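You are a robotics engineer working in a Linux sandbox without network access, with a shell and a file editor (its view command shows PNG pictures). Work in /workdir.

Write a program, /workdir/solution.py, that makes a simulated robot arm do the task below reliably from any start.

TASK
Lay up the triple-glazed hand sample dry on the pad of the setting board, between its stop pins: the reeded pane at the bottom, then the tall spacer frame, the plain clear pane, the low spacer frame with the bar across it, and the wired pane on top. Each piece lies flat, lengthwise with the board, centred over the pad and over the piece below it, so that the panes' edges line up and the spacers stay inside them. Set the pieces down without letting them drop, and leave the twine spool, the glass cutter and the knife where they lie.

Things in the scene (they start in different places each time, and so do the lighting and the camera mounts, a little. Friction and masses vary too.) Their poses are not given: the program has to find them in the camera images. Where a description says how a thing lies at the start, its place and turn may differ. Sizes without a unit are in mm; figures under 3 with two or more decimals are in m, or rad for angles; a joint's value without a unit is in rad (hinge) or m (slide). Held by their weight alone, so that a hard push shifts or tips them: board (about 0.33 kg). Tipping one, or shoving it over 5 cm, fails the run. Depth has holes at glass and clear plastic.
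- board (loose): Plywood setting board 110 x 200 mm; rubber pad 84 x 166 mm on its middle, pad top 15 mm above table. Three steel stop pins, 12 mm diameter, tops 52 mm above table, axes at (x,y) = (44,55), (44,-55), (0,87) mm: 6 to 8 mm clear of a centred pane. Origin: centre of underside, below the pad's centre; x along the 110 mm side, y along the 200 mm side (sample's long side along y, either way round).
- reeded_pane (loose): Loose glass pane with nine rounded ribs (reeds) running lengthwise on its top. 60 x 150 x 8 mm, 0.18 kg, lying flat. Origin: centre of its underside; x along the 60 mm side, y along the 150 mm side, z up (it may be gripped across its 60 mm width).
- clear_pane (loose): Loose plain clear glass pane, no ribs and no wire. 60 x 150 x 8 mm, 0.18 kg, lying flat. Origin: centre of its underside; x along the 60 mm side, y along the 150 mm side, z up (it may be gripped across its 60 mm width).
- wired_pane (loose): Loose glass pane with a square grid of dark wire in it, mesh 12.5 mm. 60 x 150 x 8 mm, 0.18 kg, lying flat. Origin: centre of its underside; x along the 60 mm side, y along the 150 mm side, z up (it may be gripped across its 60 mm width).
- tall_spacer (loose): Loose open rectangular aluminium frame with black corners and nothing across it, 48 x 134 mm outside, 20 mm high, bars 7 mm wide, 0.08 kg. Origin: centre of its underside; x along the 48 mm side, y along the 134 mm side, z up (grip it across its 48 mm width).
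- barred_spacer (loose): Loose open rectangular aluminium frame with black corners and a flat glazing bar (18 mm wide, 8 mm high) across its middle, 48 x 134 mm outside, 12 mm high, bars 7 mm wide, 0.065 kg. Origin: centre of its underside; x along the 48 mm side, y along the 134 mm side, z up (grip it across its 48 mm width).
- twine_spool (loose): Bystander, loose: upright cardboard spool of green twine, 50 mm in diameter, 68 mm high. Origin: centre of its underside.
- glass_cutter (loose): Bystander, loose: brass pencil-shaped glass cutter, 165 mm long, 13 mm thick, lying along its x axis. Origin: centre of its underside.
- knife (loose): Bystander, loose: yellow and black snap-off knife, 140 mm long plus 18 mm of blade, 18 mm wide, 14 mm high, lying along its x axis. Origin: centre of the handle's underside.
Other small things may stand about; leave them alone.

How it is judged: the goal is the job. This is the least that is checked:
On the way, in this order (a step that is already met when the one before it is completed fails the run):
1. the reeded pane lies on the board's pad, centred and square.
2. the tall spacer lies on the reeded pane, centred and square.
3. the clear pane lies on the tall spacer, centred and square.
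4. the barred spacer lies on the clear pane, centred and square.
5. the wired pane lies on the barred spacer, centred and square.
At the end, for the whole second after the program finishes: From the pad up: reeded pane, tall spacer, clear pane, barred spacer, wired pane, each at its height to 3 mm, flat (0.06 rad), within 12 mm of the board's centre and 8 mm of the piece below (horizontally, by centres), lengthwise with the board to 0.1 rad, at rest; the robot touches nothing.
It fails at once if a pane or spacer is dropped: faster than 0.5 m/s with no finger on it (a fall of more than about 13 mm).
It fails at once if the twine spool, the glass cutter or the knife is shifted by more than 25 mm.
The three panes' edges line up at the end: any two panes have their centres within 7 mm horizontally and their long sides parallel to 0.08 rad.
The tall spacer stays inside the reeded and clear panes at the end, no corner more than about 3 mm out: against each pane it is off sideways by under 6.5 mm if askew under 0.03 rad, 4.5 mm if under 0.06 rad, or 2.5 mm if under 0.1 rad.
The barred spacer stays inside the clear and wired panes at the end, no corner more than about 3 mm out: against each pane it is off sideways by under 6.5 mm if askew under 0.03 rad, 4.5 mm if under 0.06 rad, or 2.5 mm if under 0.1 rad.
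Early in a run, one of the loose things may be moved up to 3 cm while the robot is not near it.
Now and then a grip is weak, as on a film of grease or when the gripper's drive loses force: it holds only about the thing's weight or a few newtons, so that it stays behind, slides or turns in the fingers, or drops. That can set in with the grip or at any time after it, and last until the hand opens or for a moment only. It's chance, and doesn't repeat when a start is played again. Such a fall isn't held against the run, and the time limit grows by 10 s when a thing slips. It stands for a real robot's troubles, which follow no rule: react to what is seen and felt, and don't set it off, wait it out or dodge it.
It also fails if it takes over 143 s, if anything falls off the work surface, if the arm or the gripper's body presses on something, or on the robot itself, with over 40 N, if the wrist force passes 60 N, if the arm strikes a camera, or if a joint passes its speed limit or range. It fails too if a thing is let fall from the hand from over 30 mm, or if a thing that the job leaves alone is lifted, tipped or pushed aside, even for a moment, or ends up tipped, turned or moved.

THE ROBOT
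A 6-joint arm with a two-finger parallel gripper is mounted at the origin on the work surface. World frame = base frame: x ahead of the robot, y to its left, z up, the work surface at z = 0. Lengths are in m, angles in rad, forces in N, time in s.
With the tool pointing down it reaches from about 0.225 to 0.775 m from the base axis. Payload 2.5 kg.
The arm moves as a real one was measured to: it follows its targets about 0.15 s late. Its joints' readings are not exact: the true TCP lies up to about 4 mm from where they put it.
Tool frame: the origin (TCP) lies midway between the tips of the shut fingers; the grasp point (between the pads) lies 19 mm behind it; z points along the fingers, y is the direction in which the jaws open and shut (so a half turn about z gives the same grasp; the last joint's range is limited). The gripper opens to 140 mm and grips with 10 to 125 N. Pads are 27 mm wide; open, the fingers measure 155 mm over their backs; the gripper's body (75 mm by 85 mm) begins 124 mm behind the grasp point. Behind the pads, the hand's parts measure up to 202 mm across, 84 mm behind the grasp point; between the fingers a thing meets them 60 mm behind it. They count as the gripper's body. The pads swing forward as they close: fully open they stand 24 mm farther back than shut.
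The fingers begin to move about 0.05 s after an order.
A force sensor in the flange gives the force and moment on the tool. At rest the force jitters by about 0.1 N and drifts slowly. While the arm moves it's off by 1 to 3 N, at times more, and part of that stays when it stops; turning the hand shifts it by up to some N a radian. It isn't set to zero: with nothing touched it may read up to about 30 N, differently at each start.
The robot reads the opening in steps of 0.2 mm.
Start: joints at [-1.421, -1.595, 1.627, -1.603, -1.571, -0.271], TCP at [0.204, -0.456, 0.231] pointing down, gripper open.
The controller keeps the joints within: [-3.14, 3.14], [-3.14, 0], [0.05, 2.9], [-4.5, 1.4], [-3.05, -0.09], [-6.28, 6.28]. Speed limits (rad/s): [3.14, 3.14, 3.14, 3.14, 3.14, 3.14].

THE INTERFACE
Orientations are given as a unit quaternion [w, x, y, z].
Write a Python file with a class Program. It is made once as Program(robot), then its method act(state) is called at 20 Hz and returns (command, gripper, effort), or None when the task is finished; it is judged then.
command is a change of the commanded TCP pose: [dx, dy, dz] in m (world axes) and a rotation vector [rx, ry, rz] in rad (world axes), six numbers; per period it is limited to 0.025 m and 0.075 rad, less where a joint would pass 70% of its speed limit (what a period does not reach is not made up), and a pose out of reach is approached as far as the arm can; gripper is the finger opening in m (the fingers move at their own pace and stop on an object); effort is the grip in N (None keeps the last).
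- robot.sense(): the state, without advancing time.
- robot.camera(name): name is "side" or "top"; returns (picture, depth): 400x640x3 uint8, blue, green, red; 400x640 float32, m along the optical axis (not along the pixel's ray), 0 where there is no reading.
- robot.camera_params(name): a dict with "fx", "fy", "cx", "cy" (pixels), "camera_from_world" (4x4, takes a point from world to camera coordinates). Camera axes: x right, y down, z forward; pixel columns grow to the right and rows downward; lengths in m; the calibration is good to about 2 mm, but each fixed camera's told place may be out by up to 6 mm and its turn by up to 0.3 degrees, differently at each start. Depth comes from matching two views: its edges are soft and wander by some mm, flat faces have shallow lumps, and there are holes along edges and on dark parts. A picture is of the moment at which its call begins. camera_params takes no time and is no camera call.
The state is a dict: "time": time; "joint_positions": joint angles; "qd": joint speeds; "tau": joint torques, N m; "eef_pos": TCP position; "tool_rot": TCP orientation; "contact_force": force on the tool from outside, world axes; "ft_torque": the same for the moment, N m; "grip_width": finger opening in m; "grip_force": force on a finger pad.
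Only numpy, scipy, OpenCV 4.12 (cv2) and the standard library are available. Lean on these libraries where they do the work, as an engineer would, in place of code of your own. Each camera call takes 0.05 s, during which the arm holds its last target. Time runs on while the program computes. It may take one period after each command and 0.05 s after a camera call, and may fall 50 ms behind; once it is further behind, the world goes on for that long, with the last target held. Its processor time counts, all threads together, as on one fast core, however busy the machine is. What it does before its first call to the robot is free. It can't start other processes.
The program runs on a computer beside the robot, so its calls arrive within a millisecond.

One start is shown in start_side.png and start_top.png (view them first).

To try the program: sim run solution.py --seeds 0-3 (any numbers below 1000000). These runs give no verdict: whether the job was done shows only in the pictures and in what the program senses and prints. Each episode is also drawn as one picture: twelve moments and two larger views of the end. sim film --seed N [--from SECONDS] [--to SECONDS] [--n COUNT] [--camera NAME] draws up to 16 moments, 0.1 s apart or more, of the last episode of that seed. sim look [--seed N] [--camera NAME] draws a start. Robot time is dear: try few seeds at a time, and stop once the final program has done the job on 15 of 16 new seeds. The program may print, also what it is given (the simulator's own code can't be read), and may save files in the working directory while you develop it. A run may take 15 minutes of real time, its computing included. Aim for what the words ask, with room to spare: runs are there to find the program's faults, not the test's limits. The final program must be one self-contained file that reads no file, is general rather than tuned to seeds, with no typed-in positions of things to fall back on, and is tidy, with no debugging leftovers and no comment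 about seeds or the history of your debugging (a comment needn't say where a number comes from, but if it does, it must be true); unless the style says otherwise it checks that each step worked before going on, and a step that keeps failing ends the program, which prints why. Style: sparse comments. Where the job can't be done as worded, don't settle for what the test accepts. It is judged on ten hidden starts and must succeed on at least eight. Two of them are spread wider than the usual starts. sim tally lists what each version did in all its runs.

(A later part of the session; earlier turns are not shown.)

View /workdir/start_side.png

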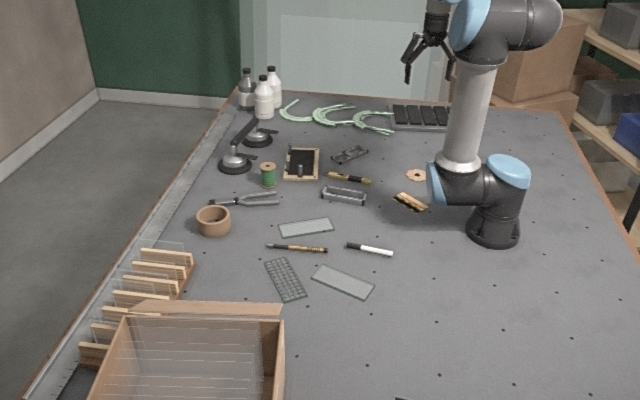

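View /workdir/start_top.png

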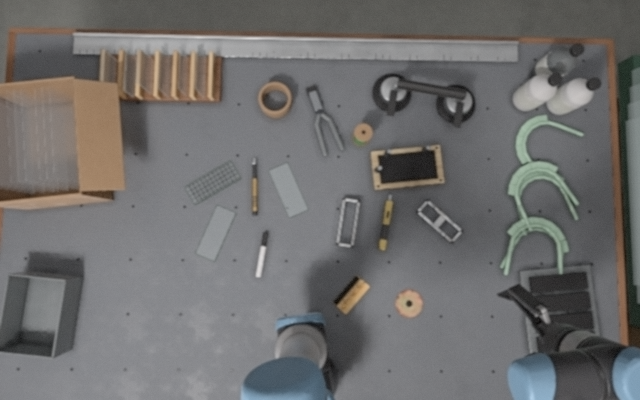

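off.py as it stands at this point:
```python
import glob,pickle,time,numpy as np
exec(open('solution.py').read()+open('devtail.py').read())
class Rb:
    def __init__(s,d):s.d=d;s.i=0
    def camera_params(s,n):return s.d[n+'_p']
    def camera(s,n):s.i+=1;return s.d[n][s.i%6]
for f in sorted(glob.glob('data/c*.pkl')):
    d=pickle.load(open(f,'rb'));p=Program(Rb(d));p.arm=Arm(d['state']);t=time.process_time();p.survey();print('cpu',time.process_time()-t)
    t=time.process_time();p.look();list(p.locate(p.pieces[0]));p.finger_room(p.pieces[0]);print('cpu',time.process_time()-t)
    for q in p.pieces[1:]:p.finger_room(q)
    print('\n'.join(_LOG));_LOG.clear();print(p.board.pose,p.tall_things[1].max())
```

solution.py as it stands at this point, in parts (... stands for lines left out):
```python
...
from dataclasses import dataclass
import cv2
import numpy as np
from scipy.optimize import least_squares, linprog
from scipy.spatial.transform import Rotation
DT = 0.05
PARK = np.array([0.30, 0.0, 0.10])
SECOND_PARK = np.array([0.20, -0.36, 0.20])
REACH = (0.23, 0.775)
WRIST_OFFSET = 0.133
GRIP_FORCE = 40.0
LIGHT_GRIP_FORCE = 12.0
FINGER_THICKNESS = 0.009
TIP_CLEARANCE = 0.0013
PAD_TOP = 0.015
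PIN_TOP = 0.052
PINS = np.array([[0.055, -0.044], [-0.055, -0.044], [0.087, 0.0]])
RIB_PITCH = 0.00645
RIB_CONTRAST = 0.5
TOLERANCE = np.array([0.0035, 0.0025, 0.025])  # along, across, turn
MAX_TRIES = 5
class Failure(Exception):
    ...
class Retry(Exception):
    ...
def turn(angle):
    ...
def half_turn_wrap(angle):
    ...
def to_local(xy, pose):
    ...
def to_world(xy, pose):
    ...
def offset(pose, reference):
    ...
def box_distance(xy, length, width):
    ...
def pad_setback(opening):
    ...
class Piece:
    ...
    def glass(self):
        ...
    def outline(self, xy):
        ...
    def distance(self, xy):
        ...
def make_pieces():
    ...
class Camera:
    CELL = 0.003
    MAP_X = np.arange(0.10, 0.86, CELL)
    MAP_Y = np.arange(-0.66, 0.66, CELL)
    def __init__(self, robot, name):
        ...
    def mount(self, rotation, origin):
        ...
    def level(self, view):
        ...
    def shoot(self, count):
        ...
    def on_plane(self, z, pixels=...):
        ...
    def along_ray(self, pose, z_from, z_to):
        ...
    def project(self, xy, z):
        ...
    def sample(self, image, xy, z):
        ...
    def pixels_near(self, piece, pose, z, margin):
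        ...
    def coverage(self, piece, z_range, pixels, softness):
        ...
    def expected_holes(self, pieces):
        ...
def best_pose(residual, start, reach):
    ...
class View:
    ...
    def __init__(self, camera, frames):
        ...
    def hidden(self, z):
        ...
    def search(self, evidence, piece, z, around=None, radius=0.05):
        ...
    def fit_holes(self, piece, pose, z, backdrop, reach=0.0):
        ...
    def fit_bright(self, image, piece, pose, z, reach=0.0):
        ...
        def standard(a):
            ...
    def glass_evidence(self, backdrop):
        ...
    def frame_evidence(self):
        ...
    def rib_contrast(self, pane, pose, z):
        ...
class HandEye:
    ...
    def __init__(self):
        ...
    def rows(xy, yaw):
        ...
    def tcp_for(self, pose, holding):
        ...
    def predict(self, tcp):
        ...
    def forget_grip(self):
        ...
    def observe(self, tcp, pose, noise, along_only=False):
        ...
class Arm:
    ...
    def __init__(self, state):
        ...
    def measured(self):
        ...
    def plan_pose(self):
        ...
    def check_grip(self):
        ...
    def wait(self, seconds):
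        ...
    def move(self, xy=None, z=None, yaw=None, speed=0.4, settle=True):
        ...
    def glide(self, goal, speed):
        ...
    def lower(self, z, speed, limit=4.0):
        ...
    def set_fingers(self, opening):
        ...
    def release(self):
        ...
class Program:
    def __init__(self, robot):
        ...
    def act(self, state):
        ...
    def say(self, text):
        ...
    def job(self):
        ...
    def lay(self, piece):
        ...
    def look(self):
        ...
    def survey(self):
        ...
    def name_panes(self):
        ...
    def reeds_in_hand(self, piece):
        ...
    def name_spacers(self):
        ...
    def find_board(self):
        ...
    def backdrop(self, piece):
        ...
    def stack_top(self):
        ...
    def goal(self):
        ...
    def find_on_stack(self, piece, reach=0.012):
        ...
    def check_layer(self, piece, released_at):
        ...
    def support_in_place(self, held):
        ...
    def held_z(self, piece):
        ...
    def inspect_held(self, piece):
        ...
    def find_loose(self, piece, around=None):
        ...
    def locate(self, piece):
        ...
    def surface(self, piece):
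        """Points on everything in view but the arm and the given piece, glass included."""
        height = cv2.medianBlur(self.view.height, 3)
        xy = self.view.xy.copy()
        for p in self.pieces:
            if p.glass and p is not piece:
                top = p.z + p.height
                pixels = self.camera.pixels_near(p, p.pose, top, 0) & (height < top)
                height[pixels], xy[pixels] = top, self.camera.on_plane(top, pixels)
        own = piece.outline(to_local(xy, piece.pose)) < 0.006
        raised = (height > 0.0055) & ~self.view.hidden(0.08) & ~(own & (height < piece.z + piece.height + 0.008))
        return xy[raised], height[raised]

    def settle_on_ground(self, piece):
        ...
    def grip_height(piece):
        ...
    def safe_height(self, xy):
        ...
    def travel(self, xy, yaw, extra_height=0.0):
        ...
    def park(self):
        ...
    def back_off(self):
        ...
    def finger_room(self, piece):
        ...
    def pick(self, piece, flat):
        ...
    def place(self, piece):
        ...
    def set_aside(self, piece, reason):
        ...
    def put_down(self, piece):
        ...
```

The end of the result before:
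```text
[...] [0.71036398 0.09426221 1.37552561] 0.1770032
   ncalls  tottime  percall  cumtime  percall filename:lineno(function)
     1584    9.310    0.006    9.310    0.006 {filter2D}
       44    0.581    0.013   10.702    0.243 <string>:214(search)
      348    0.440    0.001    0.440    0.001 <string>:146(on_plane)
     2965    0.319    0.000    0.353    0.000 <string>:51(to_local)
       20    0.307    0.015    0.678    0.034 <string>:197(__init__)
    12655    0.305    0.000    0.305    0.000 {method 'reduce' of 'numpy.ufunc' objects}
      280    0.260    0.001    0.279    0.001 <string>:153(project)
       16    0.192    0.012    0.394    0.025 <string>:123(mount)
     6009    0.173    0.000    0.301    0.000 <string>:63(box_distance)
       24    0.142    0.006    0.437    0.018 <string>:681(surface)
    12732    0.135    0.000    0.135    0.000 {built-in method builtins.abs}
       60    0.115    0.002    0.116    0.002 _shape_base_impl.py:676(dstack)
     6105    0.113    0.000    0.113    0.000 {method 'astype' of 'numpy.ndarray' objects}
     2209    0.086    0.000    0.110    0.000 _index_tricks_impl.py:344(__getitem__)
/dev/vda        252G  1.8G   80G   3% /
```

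```bash
cd /workdir; sed -i 's/own = piece.outline(to_local(xy, piece.pose)) < 0.006/own = piece.outline(to_local(xy, piece.pose)) < (0.003 if piece.glass else 0.009)/' solution.py; python3 off.py | grep ROOM | sort | uniq -c
cat > go.sh <<'E'
cd /workdir; cat solution.py devtail.py > dev.py; sim run dev.py --seeds $1
E
bash go.sh 0; cat data/017017.log
```

```text
      1    0.0 ROOM (0, array([0.00657276, 0.013     ])) bias 0.0 None
      1    0.0 ROOM (0, array([0.013     , 0.01276913])) bias 0.0 None
     17    0.0 ROOM (0, array([0.013, 0.013])) bias 0.0 None
      1    0.0 ROOM (0.024, array([0.013, 0.013])) bias 0.0 None
seed 0: ran (112.03 s, 1.63 s of it while the program computed)
  peaks (forces smoothed over 0.04 s; joint_speed as a share of its limit): {'wrist_N': 22.51, 'joint_speed': 0.48}
  printed:
       9.5 s  reeded pane: the grip is not sound
      30.2 s  reeded pane out of line: -5.6 mm along, -5.3 mm across, -0.022 rad
      46.5 s  reeded pane in place: -0.0 mm along, +0.0 mm across, +0.003 rad
      64.5 s  tall spacer in place: -0.6 mm along, -0.1 mm across, -0.019 rad
      81.0 s  clear pane in place: -1.0 mm along, +0.1 mm across, -0.001 rad
      96.6 s  barred spacer in place: -0.5 mm along, -0.1 mm across, +0.006 rad
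     110.5 s  wired pane in place: -1.1 mm along, -0.2 mm across, +0.001 rad
     110.5 s  the sample is laid up
    key 017017 bias 0.00021822600023856283 0.0010027973944753904
seed 0 drawn, picture: /workdir/pics/film_6_0.png
1 run
   0.0 SHOT 0 top
   0.0 SHOT 1 side
   0.0 SHOT 2 top
   0.0   search clear pane (448.0 90.0 -0.262) 0.98
   0.0   holes clear pane z=0.000 (448.0 90.0 -0.262)->(447.0 91.2 -0.255) 0.75
   0.0   search clear pane (646.0 -273.0 -0.175) 0.98
   0.0   holes clear pane z=0.000 (646.0 -273.0 -0.175)->(647.6 -273.5 -0.201) 0.99
   0.0   search clear pane (493.0 357.0 -0.175) 0.97
   0.0   holes clear pane z=0.000 (493.0 357.0 -0.175)->(492.2 359.8 -0.173) 0.99
   0.0 SHOT 3 side
   0.0   holes clear pane z=0.000 (647.6 -273.5 -0.201)->(643.4 -278.6 -0.195) 0.98
   0.0 RIB 0.8544269317756742
   0.0   holes clear pane z=0.000 (492.2 359.8 -0.173)->(485.8 355.2 -0.168) 0.99
   0.0 RIB 0.0
   0.0   search tall spacer (562.0 243.0 -0.262) 0.70
   0.0   search tall spacer (331.0 -384.0 0.698) 0.68
   0.0   search board (709.0 93.0 1.396) 0.58
   0.0   bright board z=0.000 (709.0 93.0 1.396)->(710.4 94.3 1.376) 0.93
   3.2 SHOT 4 top
   3.2   bright board z=0.000 (710.4 94.3 1.376)->(710.4 94.3 1.376) 0.94
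   3.2   search tall spacer (559.0 240.0 -0.262) 0.72
   3.2   bright tall spacer z=0.000 (559.0 240.0 -0.262)->(558.7 241.0 -0.257) 0.75
   3.2   search clear pane (493.0 357.0 -0.175) 0.97
   3.2   holes clear pane z=0.000 (493.0 357.0 -0.175)->(492.2 359.8 -0.173) 0.99
   3.2   search barred spacer (331.0 -384.0 0.698) 0.74
   3.2   bright barred spacer z=0.000 (331.0 -384.0 0.698)->(329.7 -385.1 0.688) 0.90
   3.2   search wired pane (448.0 90.0 -0.262) 0.98
   3.2   holes wired pane z=0.000 (448.0 90.0 -0.262)->(447.0 91.2 -0.255) 0.79
   3.2   holes reeded pane z=0.015 (710.4 94.3 1.376)->(729.2 84.1 1.372) -35.62
   3.2   search reeded pane (646.0 -273.0 -0.175) 0.98
   3.2   holes reeded pane z=0.000 (646.0 -273.0 -0.175)->(647.6 -273.5 -0.201) 0.99
   3.2 ROOM (0, array([0.00719885, 0.013     ])) bias 0.0 None
   9.5 == reeded pane: the grip is not sound
  12.1 SHOT 5 top
  12.1   bright board z=0.000 (710.4 94.3 1.376)->(719.8 107.3 1.376) 0.93
  12.1   search board (721.0 108.0 1.396) 0.59
  12.1   bright board z=0.000 (721.0 108.0 1.396)->(719.9 107.3 1.377) 0.94
  12.1   holes reeded pane z=0.015 (719.9 107.3 1.377)->(738.7 95.6 1.375) -35.45
  12.1   search tall spacer (559.0 240.0 -0.262) 0.73
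  12.1   bright tall spacer z=0.000 (559.0 240.0 -0.262)->(558.7 241.0 -0.257) 0.75
  12.1   search clear pane (493.0 357.0 -0.175) 0.97
  12.1   holes clear pane z=0.000 (493.0 357.0 -0.175)->(492.2 359.8 -0.173) 0.99
  12.1   search barred spacer (328.0 -384.0 0.698) 0.76
  12.1   bright barred spacer z=0.000 (328.0 -384.0 0.698)->(329.7 -385.1 0.688) 0.89
  12.1   search wired pane (448.0 90.0 -0.262) 0.98
  12.1   holes wired pane z=0.000 (448.0 90.0 -0.262)->(447.0 91.2 -0.255) 0.79
  12.1   holes reeded pane z=0.015 (719.9 107.3 1.377)->(738.7 95.6 1.375) -35.45
  12.1   search reeded pane (646.0 -276.0 -0.262) 0.97
  12.1   holes reeded pane z=0.000 (646.0 -276.0 -0.262)->(646.8 -276.7 -0.223) 0.99
  12.1 ROOM (0, array([0.0074854, 0.013    ])) bias 0.00041796909733175184 None
  18.1 OBS (-0.3 2.9 0.000) True state [-0.   0.  -0.   0.  -0.  -0.  -0.3]
  21.0 SHOT 6 top
  21.0   bright board z=0.000 (719.9 107.3 1.377)->(719.9 107.3 1.377) 0.94
  21.0   holes reeded pane z=0.101 (299.9 -0.2 -0.000)->(301.2 1.0 -0.011) 0.99
  21.0 OBS (1.3 1.1 -0.011) True state [ 0.2  1.  -0.8  1.6 -0.8 -0.1  0.5]
  21.0 SHOT 7 side
  21.0   holes reeded pane z=0.101 (301.0 1.0 -0.000)->(296.8 -3.4 -0.017) 0.92
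  21.0 RIB 1.3121899515306232
  30.2 SHOT 8 top
  30.2   bright board z=0.000 (719.9 107.3 1.377)->(719.9 107.1 1.377) 0.92
  30.2   holes reeded pane z=0.015 (719.9 107.1 1.377)->(724.0 100.7 1.354) 0.99
  30.2 OBS (-5.7 -5.5 -0.023) True state [ 5.5  0.3 -0.9  2.2 -3.3 -0.3 -4.9]
  30.2 == reeded pane out of line: -5.6 mm along, -5.3 mm across, -0.022 rad
  30.2   search tall spacer (562.0 240.0 -0.262) 0.73
  30.2   bright tall spacer z=0.000 (562.0 240.0 -0.262)->(558.7 241.0 -0.257) 0.74
  30.2   search clear pane (493.0 357.0 -0.175) 0.97
  30.2   holes clear pane z=0.000 (493.0 357.0 -0.175)->(492.2 359.8 -0.173) 0.99
  30.2   search barred spacer (331.0 -384.0 0.698) 0.75
  30.2   bright barred spacer z=0.000 (331.0 -384.0 0.698)->(329.7 -385.1 0.688) 0.90
  30.2   search wired pane (448.0 90.0 -0.262) 0.98
  30.2   holes wired pane z=0.000 (448.0 90.0 -0.262)->(447.0 91.2 -0.255) 0.79
  30.2   holes reeded pane z=0.015 (719.9 107.1 1.377)->(724.0 100.7 1.354) 0.99
  30.2 ROOM (0, array([0.013, 0.013])) bias 0.0003766545515359607 0.0010027973944753904
  34.6 OBS (-0.0 0.2 -0.000) True state [ 5.5  0.3 -0.9  2.2 -3.3 -0.3 -0. ]
  37.4 SHOT 9 top
  37.4   bright board z=0.000 (719.9 107.1 1.377)->(720.0 107.3 1.376) 0.93
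  37.4   holes reeded pane z=0.101 (305.9 1.0 0.001)->(306.1 -0.1 0.023) 0.99
  37.4 OBS (0.2 -1.1 0.022) True state [ 5.4 -0.1 -0.8  2.4 -2.7 -0.3  0.3]
  37.4 SHOT 10 side
  37.4   holes reeded pane z=0.101 (306.1 0.5 0.001)->(301.6 -2.3 0.010) 0.91
  37.4 RIB 0.7495447515046857
  46.5 SHOT 11 top
  46.5   bright board z=0.000 (720.0 107.3 1.376)->(720.0 107.3 1.376) 0.92
  46.5   holes reeded pane z=0.015 (720.0 107.3 1.376)->(720.0 107.3 1.379) 0.99
  46.5 OBS (-0.0 -0.1 0.003) True state [ 5.4 -0.1 -0.8  2.4 -2.6 -0.3  0.2]
  46.5 == reeded pane in place: -0.0 mm along, +0.0 mm across, +0.003 rad
  46.5   search clear pane (493.0 357.0 -0.175) 0.97
  46.5   holes clear pane z=0.000 (493.0 357.0 -0.175)->(492.2 359.8 -0.173) 0.99
  46.5   search barred spacer (331.0 -384.0 0.698) 0.77
  46.5   bright barred spacer z=0.000 (331.0 -384.0 0.698)->(329.7 -385.1 0.688) 0.90
  46.5   search wired pane (448.0 90.0 -0.262) 0.98
  46.5   holes wired pane z=0.000 (448.0 90.0 -0.262)->(447.0 91.2 -0.255) 0.79
  46.5   holes tall spacer z=0.023 (720.0 107.3 1.379)->(731.6 83.6 1.315) -5.97
  46.5   search tall spacer (562.0 240.0 -0.262) 0.73
  46.5   bright tall spacer z=0.000 (562.0 240.0 -0.262)->(558.7 241.0 -0.257) 0.74
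  46.5 ROOM (0, array([0.013, 0.013])) bias 0.0003766545515359607 0.0010027973944753904
  52.8 OBS (-0.2 -0.1 0.000) True state [ 5.4 -0.1 -0.8  2.4 -2.6 -0.3 -0.2]
  55.5 SHOT 12 top
  55.5   bright board z=0.000 (720.0 107.3 1.376)->(720.0 107.3 1.376) 0.92
  55.5   bright tall spacer z=0.099 (305.6 0.6 -0.001)->(305.3 2.6 -0.030) 0.83
  55.5 OBS (-0.3 2.0 -0.030) True state [ 5.3 -0.  -0.7  2.8 -3.3 -0.4 -0.3]
  55.5   holes reeded pane z=0.015 (720.0 107.3 1.379)->(720.0 107.3 1.379) 0.99
  64.5 SHOT 13 top
  64.5   bright board z=0.000 (720.0 107.3 1.376)->(720.1 107.2 1.375) 0.91
  64.5   holes tall spacer z=0.023 (720.0 107.3 1.379)->(719.9 106.7 1.359) 0.95
  64.5 OBS (-0.6 0.1 -0.019) True state [ 5.1 -0.2 -0.6  3.5 -4.1 -0.4 -0.4]
  64.5 == tall spacer in place: -0.6 mm along, -0.1 mm across, -0.019 rad
  64.5   search barred spacer (331.0 -384.0 0.698) 0.76
  64.5   bright barred spacer z=0.000 (331.0 -384.0 0.698)->(329.7 -385.1 0.688) 0.90
  64.5   search wired pane (448.0 90.0 -0.262) 0.98
  64.5   holes wired pane z=0.000 (448.0 90.0 -0.262)->(447.0 91.2 -0.255) 0.79
  64.5   holes clear pane z=0.043 (720.0 107.3 1.379)->(711.3 104.4 1.393) -17.25
  64.5   search clear pane (493.0 357.0 -0.175) 0.97
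  64.5   holes clear pane z=0.000 (493.0 357.0 -0.175)->(492.2 359.8 -0.173) 0.99
  64.5 ROOM (0, array([0.013, 0.013])) bias 0.00023128617391998674 0.0010027973944753904
  70.4 OBS (-0.3 -0.3 -0.000) True state [ 5.1 -0.2 -0.6  3.5 -4.1 -0.4 -0.3]
  73.2 SHOT 14 top
  73.2   bright board z=0.000 (720.0 107.3 1.376)->(720.1 107.1 1.375) 0.91
  73.2   holes clear pane z=0.101 (305.0 0.9 -0.000)->(303.6 0.7 -0.007) 1.00
  73.2 OBS (-1.4 -0.2 -0.006) True state [ 4.8 -0.4 -0.1  4.9 -4.8 -0.4 -1. ]
  73.2 SHOT 15 side
  73.2   holes clear pane z=0.101 (303.9 0.9 -0.000)->(298.4 -3.0 -0.003) 0.91
  73.2 RIB 0.2486948930717584
  73.2   holes tall spacer z=0.023 (719.9 106.7 1.359)->(719.9 106.7 1.359) 0.95
  81.0 SHOT 16 top
  81.0   bright board z=0.000 (720.0 107.3 1.376)->(720.2 107.2 1.375) 0.92
  81.0   holes clear pane z=0.043 (720.0 107.3 1.379)->(719.7 106.4 1.378) 0.98
  81.0 OBS (-1.0 0.3 -0.001) True state [ 4.7 -0.5 -0.4  5.4 -5.4 -0.5 -1.3]
  81.0 == clear pane in place: -1.0 mm along, +0.1 mm across, -0.001 rad
  81.0   search wired pane (448.0 90.0 -0.262) 0.98
  81.0   holes wired pane z=0.000 (448.0 90.0 -0.262)->(447.0 91.2 -0.255) 0.79
  81.0   holes barred spacer z=0.051 (720.0 107.3 1.379)->(737.6 93.4 1.387) -8.34
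  81.0   search barred spacer (331.0 -384.0 0.698) 0.75
  81.0   bright barred spacer z=0.000 (331.0 -384.0 0.698)->(329.7 -385.1 0.688) 0.90
  81.0 ROOM (0, array([0.013, 0.013])) bias 0.00021336590892116584 0.0010027973944753904
  87.0 OBS (0.1 0.3 0.000) True state [ 4.7 -0.5 -0.4  5.4 -5.4 -0.5  0.1]
  89.8 SHOT 17 top
  89.8   bright board z=0.000 (720.0 107.3 1.376)->(720.2 107.1 1.375) 0.92
  89.8   bright barred spacer z=0.099 (304.9 0.3 0.001)->(304.0 0.9 0.023) 0.83
  89.8 OBS (-0.8 0.6 0.022) True state [ 4.7 -0.5 -0.3  5.1 -5.5 -1.  -0.3]
  89.8   holes clear pane z=0.043 (719.7 106.4 1.378)->(719.7 106.4 1.378) 0.98
  96.6 SHOT 18 top
  96.6   bright board z=0.000 (720.0 107.3 1.376)->(719.7 107.6 1.375) 0.90
  96.6   holes barred spacer z=0.051 (720.0 107.3 1.379)->(719.9 106.8 1.385) 0.94
  96.6 OBS (-0.5 0.1 0.006) True state [ 4.8 -0.4 -0.4  4.8 -5.4 -1.4 -0.7]
  96.6 == barred spacer in place: -0.5 mm along, -0.1 mm across, +0.006 rad
  96.6   holes wired pane z=0.063 (720.0 107.3 1.379)->(706.4 104.7 1.379) -9.80
  96.6   search wired pane (448.0 90.0 -0.262) 0.98
  96.6   holes wired pane z=0.000 (448.0 90.0 -0.262)->(447.0 91.2 -0.255) 0.79
  96.6 ROOM (0, array([0.013, 0.013])) bias 0.00017040632415486756 0.0010027973944753904
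 101.7 OBS (-0.4 -0.0 0.000) True state [ 4.8 -0.4 -0.4  4.8 -5.4 -1.4 -0.4]
 104.0 SHOT 19 top
 104.0   bright board z=0.000 (720.0 107.3 1.376)->(719.7 107.6 1.375) 0.90
 104.0   holes wired pane z=0.101 (304.6 0.8 -0.001)->(306.4 0.6 -0.006) 0.67
 104.0 OBS (1.8 -0.2 -0.005) True state [ 4.9 -0.3 -0.9  4.5 -4.9 -1.3  0.4]
 104.0   holes barred spacer z=0.051 (719.9 106.8 1.385)->(719.9 106.8 1.385) 0.94
 110.5 SHOT 20 top
 110.5   bright board z=0.000 (720.0 107.3 1.376)->(719.8 107.5 1.375) 0.91
 110.5   holes wired pane z=0.063 (720.0 107.3 1.379)->(720.0 106.2 1.380) 0.61
 110.5 OBS (-1.1 -0.1 0.001) True state [ 5.  -0.4 -1.1  4.6 -5.2 -1.2 -0.1]
 110.5 == wired pane in place: -1.1 mm along, -0.2 mm across, +0.001 rad
 110.5 == the sample is laid up
```

View /workdir/pics/film_6_0.png

```bash
cd /workdir; cat > tr.py <<'E'
import numpy as np,sys
T=np.load('data/%s.npy'%sys.argv[1]);a,b=map(float,sys.argv[2:4]);k=int(sys.argv[4]) if len(sys.argv)>4 else 1
for r in T[(T[:,0]>=a)&(T[:,0]<=b)][::k]:print('%.2f'%r[0],'%.1f %.1f %.1f %.3f |'%(*r[1:4]*1e3,r[4]),'%.1f %.1f %.1f %.3f |'%(*r[5:8]*1e3,r[8]),np.round(r[9:12]-T[0,9:12],1),'w %.1f f %.1f c %.1f'%(r[12]*1e3,r[13],r[14]*1e3))
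E
python3 tr.py 017017 8.4 9.6;python3 tr.py 017017 17.3 28.5 3
```

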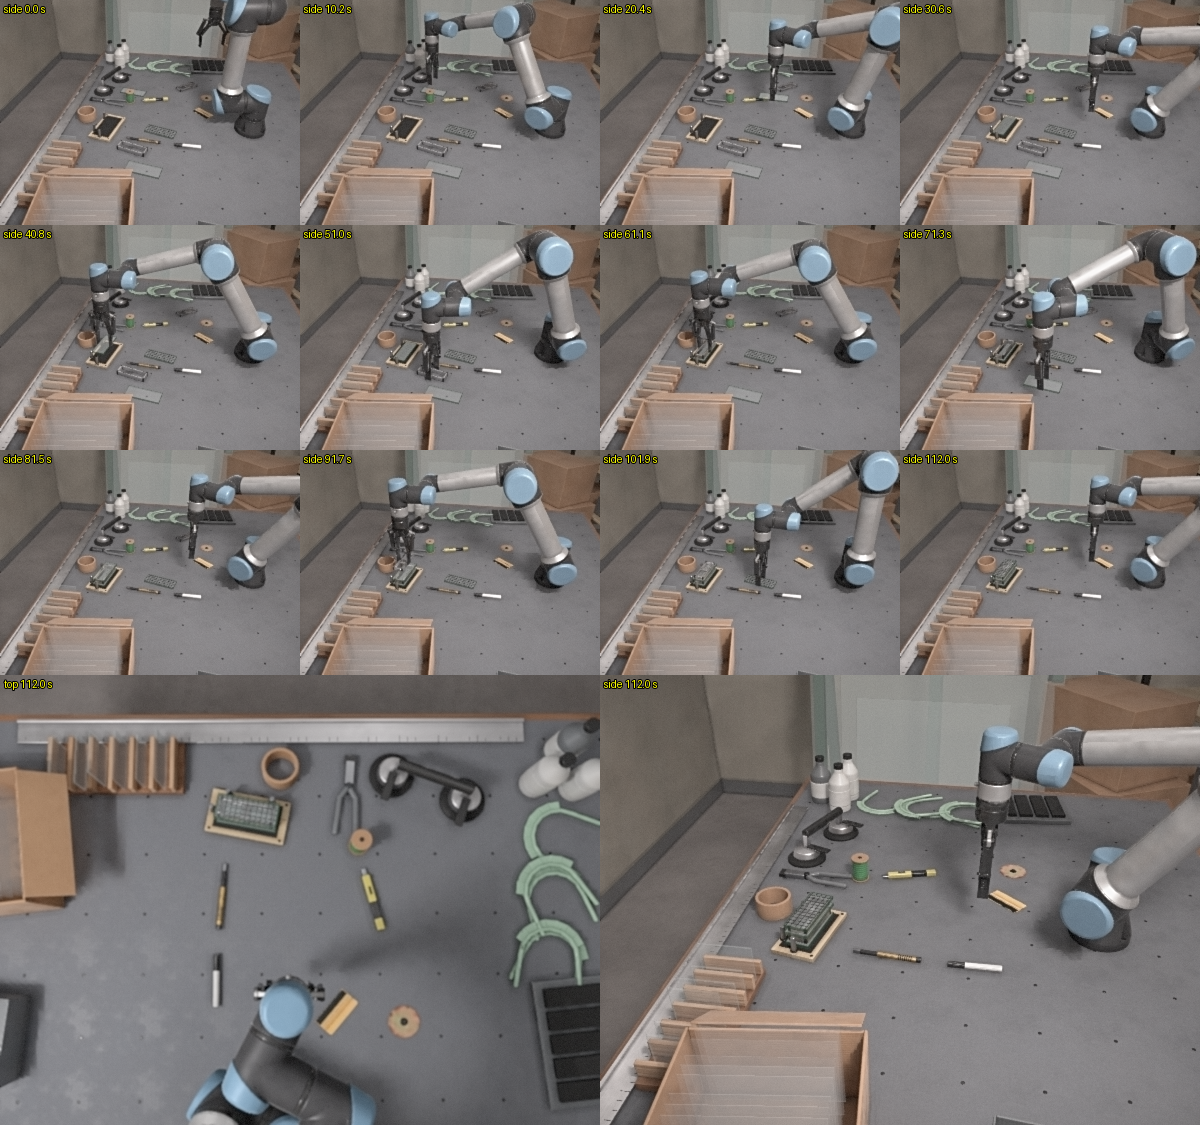

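```text
8.44 647.1 -276.3 -1.4 -0.201 | 647.0 -276.3 -1.1 -0.201 | [-5.8 -1.3 -0.1] w 80.3 f 0.0 c 75.2
8.49 647.0 -276.3 -1.2 -0.201 | 647.0 -276.3 -1.1 -0.201 | [-5.  -1.4 -0.3] w 80.3 f 0.0 c 70.2
8.54 647.1 -276.3 -1.1 -0.201 | 647.0 -276.3 -1.1 -0.201 | [-5.  -1.1 -0.3] w 75.4 f 0.0 c 65.2
8.59 647.0 -276.3 -1.1 -0.201 | 647.0 -276.3 -1.1 -0.201 | [-5.2 -1.1 -0.4] w 70.5 f 0.0 c 60.2
8.64 647.0 -276.3 -1.1 -0.201 | 647.0 -276.3 -1.1 -0.201 | [-5.5 -1.4 -0.3] w 65.4 f 0.0 c 55.2
8.69 647.0 -276.3 -1.1 -0.201 | 647.0 -276.3 -1.1 -0.201 | [-4.5  0.3 -0.3] w 60.6 f 0.0 c 50.2
8.74 647.3 -276.5 -0.6 -0.201 | 647.0 -276.3 -1.1 -0.201 | [-5.2 -1.4  4.9] w 57.5 f 41.9 c 48.0
8.79 647.3 -276.5 -0.6 -0.201 | 647.0 -276.3 -1.1 -0.201 | [-5.  -1.2  3.4] w 57.5 f 41.7 c 48.0
8.84 647.3 -276.5 -0.6 -0.201 | 647.0 -276.3 -1.1 -0.201 | [-5.  -1.2  3.5] w 57.5 f 41.7 c 48.0
8.89 647.3 -276.5 -0.6 -0.201 | 647.0 -276.3 -1.1 -0.201 | [-5.  -1.2  3.6] w 57.5 f 41.7 c 48.0
8.94 647.3 -276.5 -0.6 -0.201 | 647.0 -276.3 -1.1 -0.201 | [-4.9 -1.3  3.2] w 57.5 f 41.7 c 48.0
8.99 647.1 -276.4 -0.9 -0.201 | 647.0 -276.3 -1.1 -0.201 | [-4.9 -1.7  0.2] w 59.6 f 7.3 c 53.0
9.04 647.0 -276.3 -1.0 -0.201 | 647.0 -276.3 -1.1 -0.201 | [-5.1 -1.8 -0. ] w 59.9 f 4.1 c 58.0
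9.09 647.3 -276.6 -0.5 -0.201 | 647.0 -276.3 -1.1 -0.201 | [-5.4 -2.  -1.2] w 57.3 f 42.1 c 63.0
9.14 647.2 -276.5 -0.7 -0.201 | 647.0 -276.3 -1.1 -0.201 | [-4.9 -1.7  2.5] w 58.2 f 29.0 c 68.0
9.19 647.0 -276.4 -1.0 -0.201 | 647.0 -276.3 -1.1 -0.201 | [-5.2 -2.   0.1] w 62.9 f 0.0 c 73.0
9.24 647.0 -276.3 -1.0 -0.201 | 647.0 -276.3 -1.1 -0.201 | [-5.3 -1.6  0.1] w 67.7 f 0.0 c 78.0
9.29 647.0 -276.4 -1.1 -0.201 | 647.0 -276.3 -1.1 -0.201 | [-5.  -1.6  0.1] w 72.8 f 0.0 c 80.2
9.34 647.0 -276.3 -1.1 -0.201 | 647.0 -276.3 -1.1 -0.201 | [-5.1 -1.5  0.2] w 77.7 f 0.0 c 80.2
9.39 647.0 -276.3 -1.1 -0.201 | 647.0 -276.3 -1.1 -0.201 | [-5.3 -1.4  0.2] w 80.0 f 0.0 c 80.2
9.44 647.0 -276.3 -1.1 -0.201 | 647.0 -276.3 -1.1 -0.201 | [-5.3 -1.5  0.5] w 80.3 f 0.0 c 80.2
9.49 647.0 -276.3 -1.1 -0.201 | 647.0 -276.3 -1.1 -0.201 | [-5.2 -1.6  0.1] w 80.3 f 0.0 c 80.2
9.54 647.0 -276.3 -1.1 -0.201 | 647.0 -276.3 -0.8 -0.201 | [-5.2 -1.6  0.1] w 80.3 f 0.0 c 80.2
9.59 647.0 -276.3 -1.1 -0.201 | 647.0 -276.3 0.7 -0.201 | [-5.1 -1.6  0.2] w 80.3 f 0.0 c 80.2
17.34 646.1 -279.3 -5.0 -0.223 | 646.2 -279.4 -1.2 -0.223 | [-4.9 -1.8 -0.9] w 80.5 f 0.0 c 80.5
17.49 646.2 -279.4 -1.8 -0.223 | 646.2 -279.4 -1.2 -0.223 | [-5.4 -2.5 -1. ] w 80.5 f 0.0 c 80.5
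17.64 646.2 -279.4 -1.2 -0.223 | 646.2 -279.4 -1.2 -0.223 | [-5.7 -2.1 -1.9] w 75.6 f 0.0 c 65.5
17.79 646.2 -279.4 -1.1 -0.223 | 646.2 -279.4 -1.2 -0.223 | [-5.1 -0.9 -0.9] w 60.8 f 0.0 c 50.5
17.94 646.5 -279.6 -0.7 -0.223 | 646.2 -279.4 -1.2 -0.223 | [-5.7 -1.   3.1] w 57.5 f 41.3 c 48.0
18.09 646.5 -279.6 -0.7 -0.223 | 646.2 -279.4 -1.0 -0.223 | [-5.8 -1.   3.2] w 57.5 f 41.3 c 48.0
18.24 646.3 -279.5 -0.5 -0.223 | 646.2 -279.4 3.6 -0.223 | [-5.9 -1.4 -1.9] w 57.5 f 40.9 c 48.0
18.39 646.0 -279.2 2.4 -0.223 | 646.2 -279.4 9.8 -0.223 | [-4.9 -1.5 -1.9] w 57.5 f 40.8 c 48.0
18.54 646.1 -279.3 8.1 -0.223 | 646.2 -279.4 11.3 -0.223 | [-4.9 -0.7 -1.1] w 57.5 f 40.8 c 48.0
18.69 646.0 -279.3 10.9 -0.223 | 646.2 -279.4 24.2 -0.223 | [-5.5 -0.9 -2.9] w 57.5 f 40.8 c 48.0
18.84 645.8 -279.1 21.1 -0.223 | 646.2 -279.4 55.4 -0.223 | [-5.3 -0.8 -3.9] w 57.5 f 40.8 c 48.0
18.99 646.1 -279.4 47.6 -0.223 | 646.2 -279.4 86.6 -0.223 | [-4.9 -1.7 -3.2] w 57.5 f 40.8 c 48.0
19.14 646.5 -279.5 78.2 -0.223 | 646.2 -279.4 99.6 -0.223 | [-5.7 -1.7 -1.1] w 57.5 f 40.8 c 48.0
19.29 646.5 -279.5 95.7 -0.223 | 645.6 -278.9 100.0 -0.223 | [-5.8 -1.1 -1.8] w 57.5 f 40.8 c 48.0
19.44 645.3 -278.6 99.2 -0.223 | 628.1 -264.8 100.0 -0.212 | [-4.1 -1.9 -2.5] w 57.5 f 40.8 c 48.0
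19.59 631.4 -267.7 99.6 -0.214 | 586.0 -230.8 100.0 -0.184 | [-3.4 -2.  -2.5] w 57.5 f 40.8 c 48.0
19.74 596.1 -238.9 100.2 -0.191 | 540.8 -194.3 100.0 -0.155 | [-5.5 -2.  -2. ] w 57.5 f 40.8 c 48.0
19.89 552.5 -203.5 100.8 -0.163 | 495.7 -157.9 100.0 -0.126 | [-5.8 -2.2 -1.8] w 57.5 f 40.8 c 48.0
20.04 507.4 -167.1 100.9 -0.134 | 450.5 -121.5 100.0 -0.097 | [-5.8 -1.5 -1.7] w 57.5 f 40.8 c 48.0
20.19 462.1 -130.5 101.0 -0.105 | 405.4 -85.0 100.0 -0.068 | [-5.1 -1.8 -1.1] w 57.5 f 40.8 c 48.0
20.34 416.9 -94.0 101.2 -0.076 | 360.2 -48.6 100.0 -0.039 | [-5.7 -2.9 -2.2] w 57.5 f 40.8 c 48.0
20.49 371.7 -57.4 101.2 -0.046 | 318.0 -14.6 100.0 -0.012 | [-7.2 -2.1 -2.2] w 57.5 f 40.8 c 48.0
20.64 329.6 -23.4 101.1 -0.019 | 300.6 -0.4 100.0 -0.000 | [-6.  -1.8 -2.3] w 57.5 f 40.8 c 48.0
20.79 306.3 -4.8 100.5 -0.004 | 300.0 0.0 100.0 -0.000 | [-6.9 -1.6 -1.5] w 57.5 f 40.8 c 48.0
20.94 300.9 -0.7 100.1 -0.000 | 300.0 0.0 100.0 -0.000 | [-6.2 -2.1 -2.7] w 57.5 f 40.8 c 48.0
21.64 299.9 0.0 99.9 0.000 | 303.8 1.0 100.0 0.012 | [-5.9 -1.8 -1.7] w 57.5 f 40.8 c 48.0
21.79 303.8 1.0 100.0 0.013 | 338.8 9.8 100.0 0.127 | [-8.  -1.6 -1.3] w 57.5 f 40.8 c 48.0
21.94 331.2 7.2 100.8 0.104 | 395.4 24.1 100.0 0.313 | [-7.5 -1.7 -1.3] w 57.5 f 40.8 c 48.0
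22.09 381.5 19.3 101.6 0.269 | 452.6 38.6 100.0 0.501 | [-7.5 -4.2 -1.5] w 57.5 f 40.8 c 48.0
22.24 437.7 33.6 101.5 0.453 | 509.8 53.0 100.0 0.689 | [-8.1 -4.5 -1. ] w 57.5 f 40.8 c 48.0
22.39 495.0 48.3 101.3 0.641 | 567.0 67.5 100.0 0.876 | [-8.1 -4.7 -2.6] w 57.5 f 40.8 c 48.0
22.54 552.5 62.9 101.2 0.828 | 624.2 82.0 100.0 1.064 | [-7.2 -5.9 -2.6] w 57.5 f 40.8 c 48.0
22.69 609.9 77.5 101.1 1.016 | 680.7 96.2 100.0 1.250 | [-6.7 -7.5 -0.9] w 57.5 f 40.8 c 48.0
22.84 666.3 91.8 100.9 1.200 | 715.8 105.1 100.0 1.365 | [-3.9 -7.7 -1.7] w 57.5 f 40.8 c 48.0
22.99 705.7 102.2 100.0 1.329 | 719.6 106.1 100.0 1.377 | [-4.3 -8.5 -1.9] w 57.5 f 40.8 c 48.0
23.14 717.4 105.4 99.6 1.369 | 719.6 106.1 100.0 1.377 | [-4.6 -8.6 -2.6] w 57.5 f 40.8 c 48.0
23.29 719.2 106.0 99.7 1.376 | 719.6 106.1 99.8 1.377 | [-6.  -8.2 -1.9] w 57.5 f 40.8 c 48.0
23.44 719.5 106.1 99.4 1.377 | 719.6 106.1 93.1 1.377 | [-6.  -8.3 -1.6] w 57.5 f 40.8 c 48.0
23.59 719.7 106.0 94.4 1.377 | 719.6 106.1 77.1 1.377 | [-4.1 -9.6 -0.8] w 57.5 f 40.8 c 48.0
23.74 719.7 106.0 80.8 1.377 | 719.6 106.1 63.1 1.377 | [-5.  -8.2 -2. ] w 57.5 f 40.8 c 48.0
23.89 719.4 106.1 66.7 1.377 | 719.6 106.1 59.8 1.377 | [-5.1 -9.  -2.8] w 57.5 f 40.8 c 48.0
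24.04 719.4 106.0 60.7 1.377 | 719.6 106.1 59.8 1.377 | [-4.8 -8.9 -2.6] w 57.5 f 40.8 c 48.0
24.19 719.5 106.0 59.7 1.377 | 719.6 106.1 57.7 1.377 | [-4.8 -9.4 -1.6] w 57.5 f 40.8 c 48.0
24.34 719.5 106.1 58.1 1.377 | 719.6 106.1 55.6 1.377 | [ -4.8 -10.1  -1.1] w 57.5 f 40.8 c 48.0
24.49 719.5 106.1 56.0 1.377 | 719.6 106.1 53.5 1.377 | [-5.9 -8.9 -1.5] w 57.5 f 40.8 c 48.0
24.64 719.5 106.0 53.9 1.377 | 719.6 106.1 51.4 1.377 | [-5.9 -8.5 -1.2] w 57.5 f 40.8 c 48.0
24.79 719.5 106.1 51.8 1.377 | 719.6 106.1 49.3 1.377 | [-6.2 -8.5 -1.3] w 57.5 f 40.8 c 48.0
24.94 719.5 106.0 49.7 1.377 | 719.6 106.1 47.2 1.377 | [-5.3 -8.7 -1.8] w 57.5 f 40.8 c 48.0
25.09 719.5 106.1 47.6 1.377 | 719.6 106.1 45.3 1.377 | [-5.2 -8.8 -2.3] w 57.5 f 40.8 c 48.0
25.24 719.5 106.0 45.7 1.377 | 719.6 106.1 40.8 1.377 | [-5.4 -9.8 -1.3] w 57.5 f 40.8 c 48.0
25.39 719.5 106.1 41.7 1.377 | 719.6 106.1 36.3 1.377 | [-4.5 -9.4 -1.3] w 57.5 f 40.8 c 48.0
25.54 719.5 106.0 37.3 1.377 | 719.6 106.1 31.8 1.377 | [-5.6 -9.1 -1.2] w 57.5 f 40.8 c 48.0
25.69 719.5 106.1 32.8 1.377 | 719.6 106.1 27.3 1.377 | [-5.8 -9.2 -0.9] w 57.5 f 40.8 c 48.0
25.84 719.5 106.0 28.3 1.377 | 719.6 106.1 22.8 1.377 | [-5.5 -9.  -1.6] w 57.5 f 40.8 c 48.0
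25.99 719.5 106.0 23.9 1.377 | 719.6 106.1 21.8 1.377 | [-5.7 -9.1 -0.7] w 57.5 f 40.8 c 48.0
26.14 719.4 106.1 22.0 1.377 | 719.6 106.1 21.0 1.377 | [-4.9 -9.4 -1.7] w 57.5 f 40.8 c 48.0
26.29 719.5 106.1 21.1 1.377 | 719.6 106.1 19.8 1.377 | [-5.4 -9.1 -2.3] w 57.5 f 40.8 c 48.0
26.44 719.5 106.1 20.0 1.377 | 719.6 106.1 18.6 1.377 | [-5.7 -9.7 -1.5] w 57.5 f 40.8 c 48.0
26.59 719.5 106.1 18.8 1.377 | 719.6 106.1 17.4 1.377 | [-6.1 -9.7 -1.5] w 57.5 f 40.8 c 48.0
26.74 719.5 106.0 17.5 1.377 | 719.6 106.1 16.2 1.377 | [-5.5 -9.5 -1.9] w 57.5 f 40.8 c 48.0
26.89 719.5 106.0 16.4 1.377 | 719.6 106.1 15.0 1.377 | [-5.7 -9.3 -1.8] w 57.5 f 40.8 c 48.0
27.04 719.5 106.1 15.2 1.377 | 719.6 106.1 13.8 1.377 | [-5.1 -9.1 -1.4] w 57.5 f 40.8 c 48.0
27.19 719.5 106.0 14.4 1.377 | 719.6 106.1 14.4 1.377 | [-8.9 -9.   6.7] w 57.5 f 41.5 c 48.0
27.34 719.5 106.1 14.5 1.377 | 719.6 106.1 14.4 1.377 | [-6.4 -8.8  1.4] w 57.5 f 41.1 c 48.0
27.49 719.5 106.1 14.4 1.377 | 719.6 106.1 14.4 1.377 | [-4.8 -8.6 -0.2] w 62.2 f 0.0 c 72.5
27.64 719.6 106.0 14.4 1.377 | 719.6 106.1 14.4 1.377 | [-5.2 -8.7 -0.4] w 73.5 f 0.0 c 73.5
27.79 719.6 106.0 14.5 1.377 | 719.6 106.1 14.9 1.377 | [-5.  -8.6 -0.4] w 73.5 f 0.0 c 73.5
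27.94 719.5 106.0 15.1 1.377 | 719.6 106.1 29.1 1.377 | [-5.7 -9.1 -0.8] w 73.5 f 0.0 c 73.5
28.09 719.2 106.0 25.9 1.377 | 719.6 106.1 63.3 1.377 | [-4.3 -8.7 -2. ] w 73.5 f 0.0 c 73.5
28.24 719.7 106.0 54.9 1.377 | 719.6 106.1 93.0 1.377 | [-5.9 -8.6 -2.1] w 73.5 f 0.0 c 73.5
28.39 720.1 106.0 85.0 1.377 | 719.6 106.1 100.0 1.377 | [-4.9 -8.7  0.6] w 73.5 f 0.0 c 73.5
```

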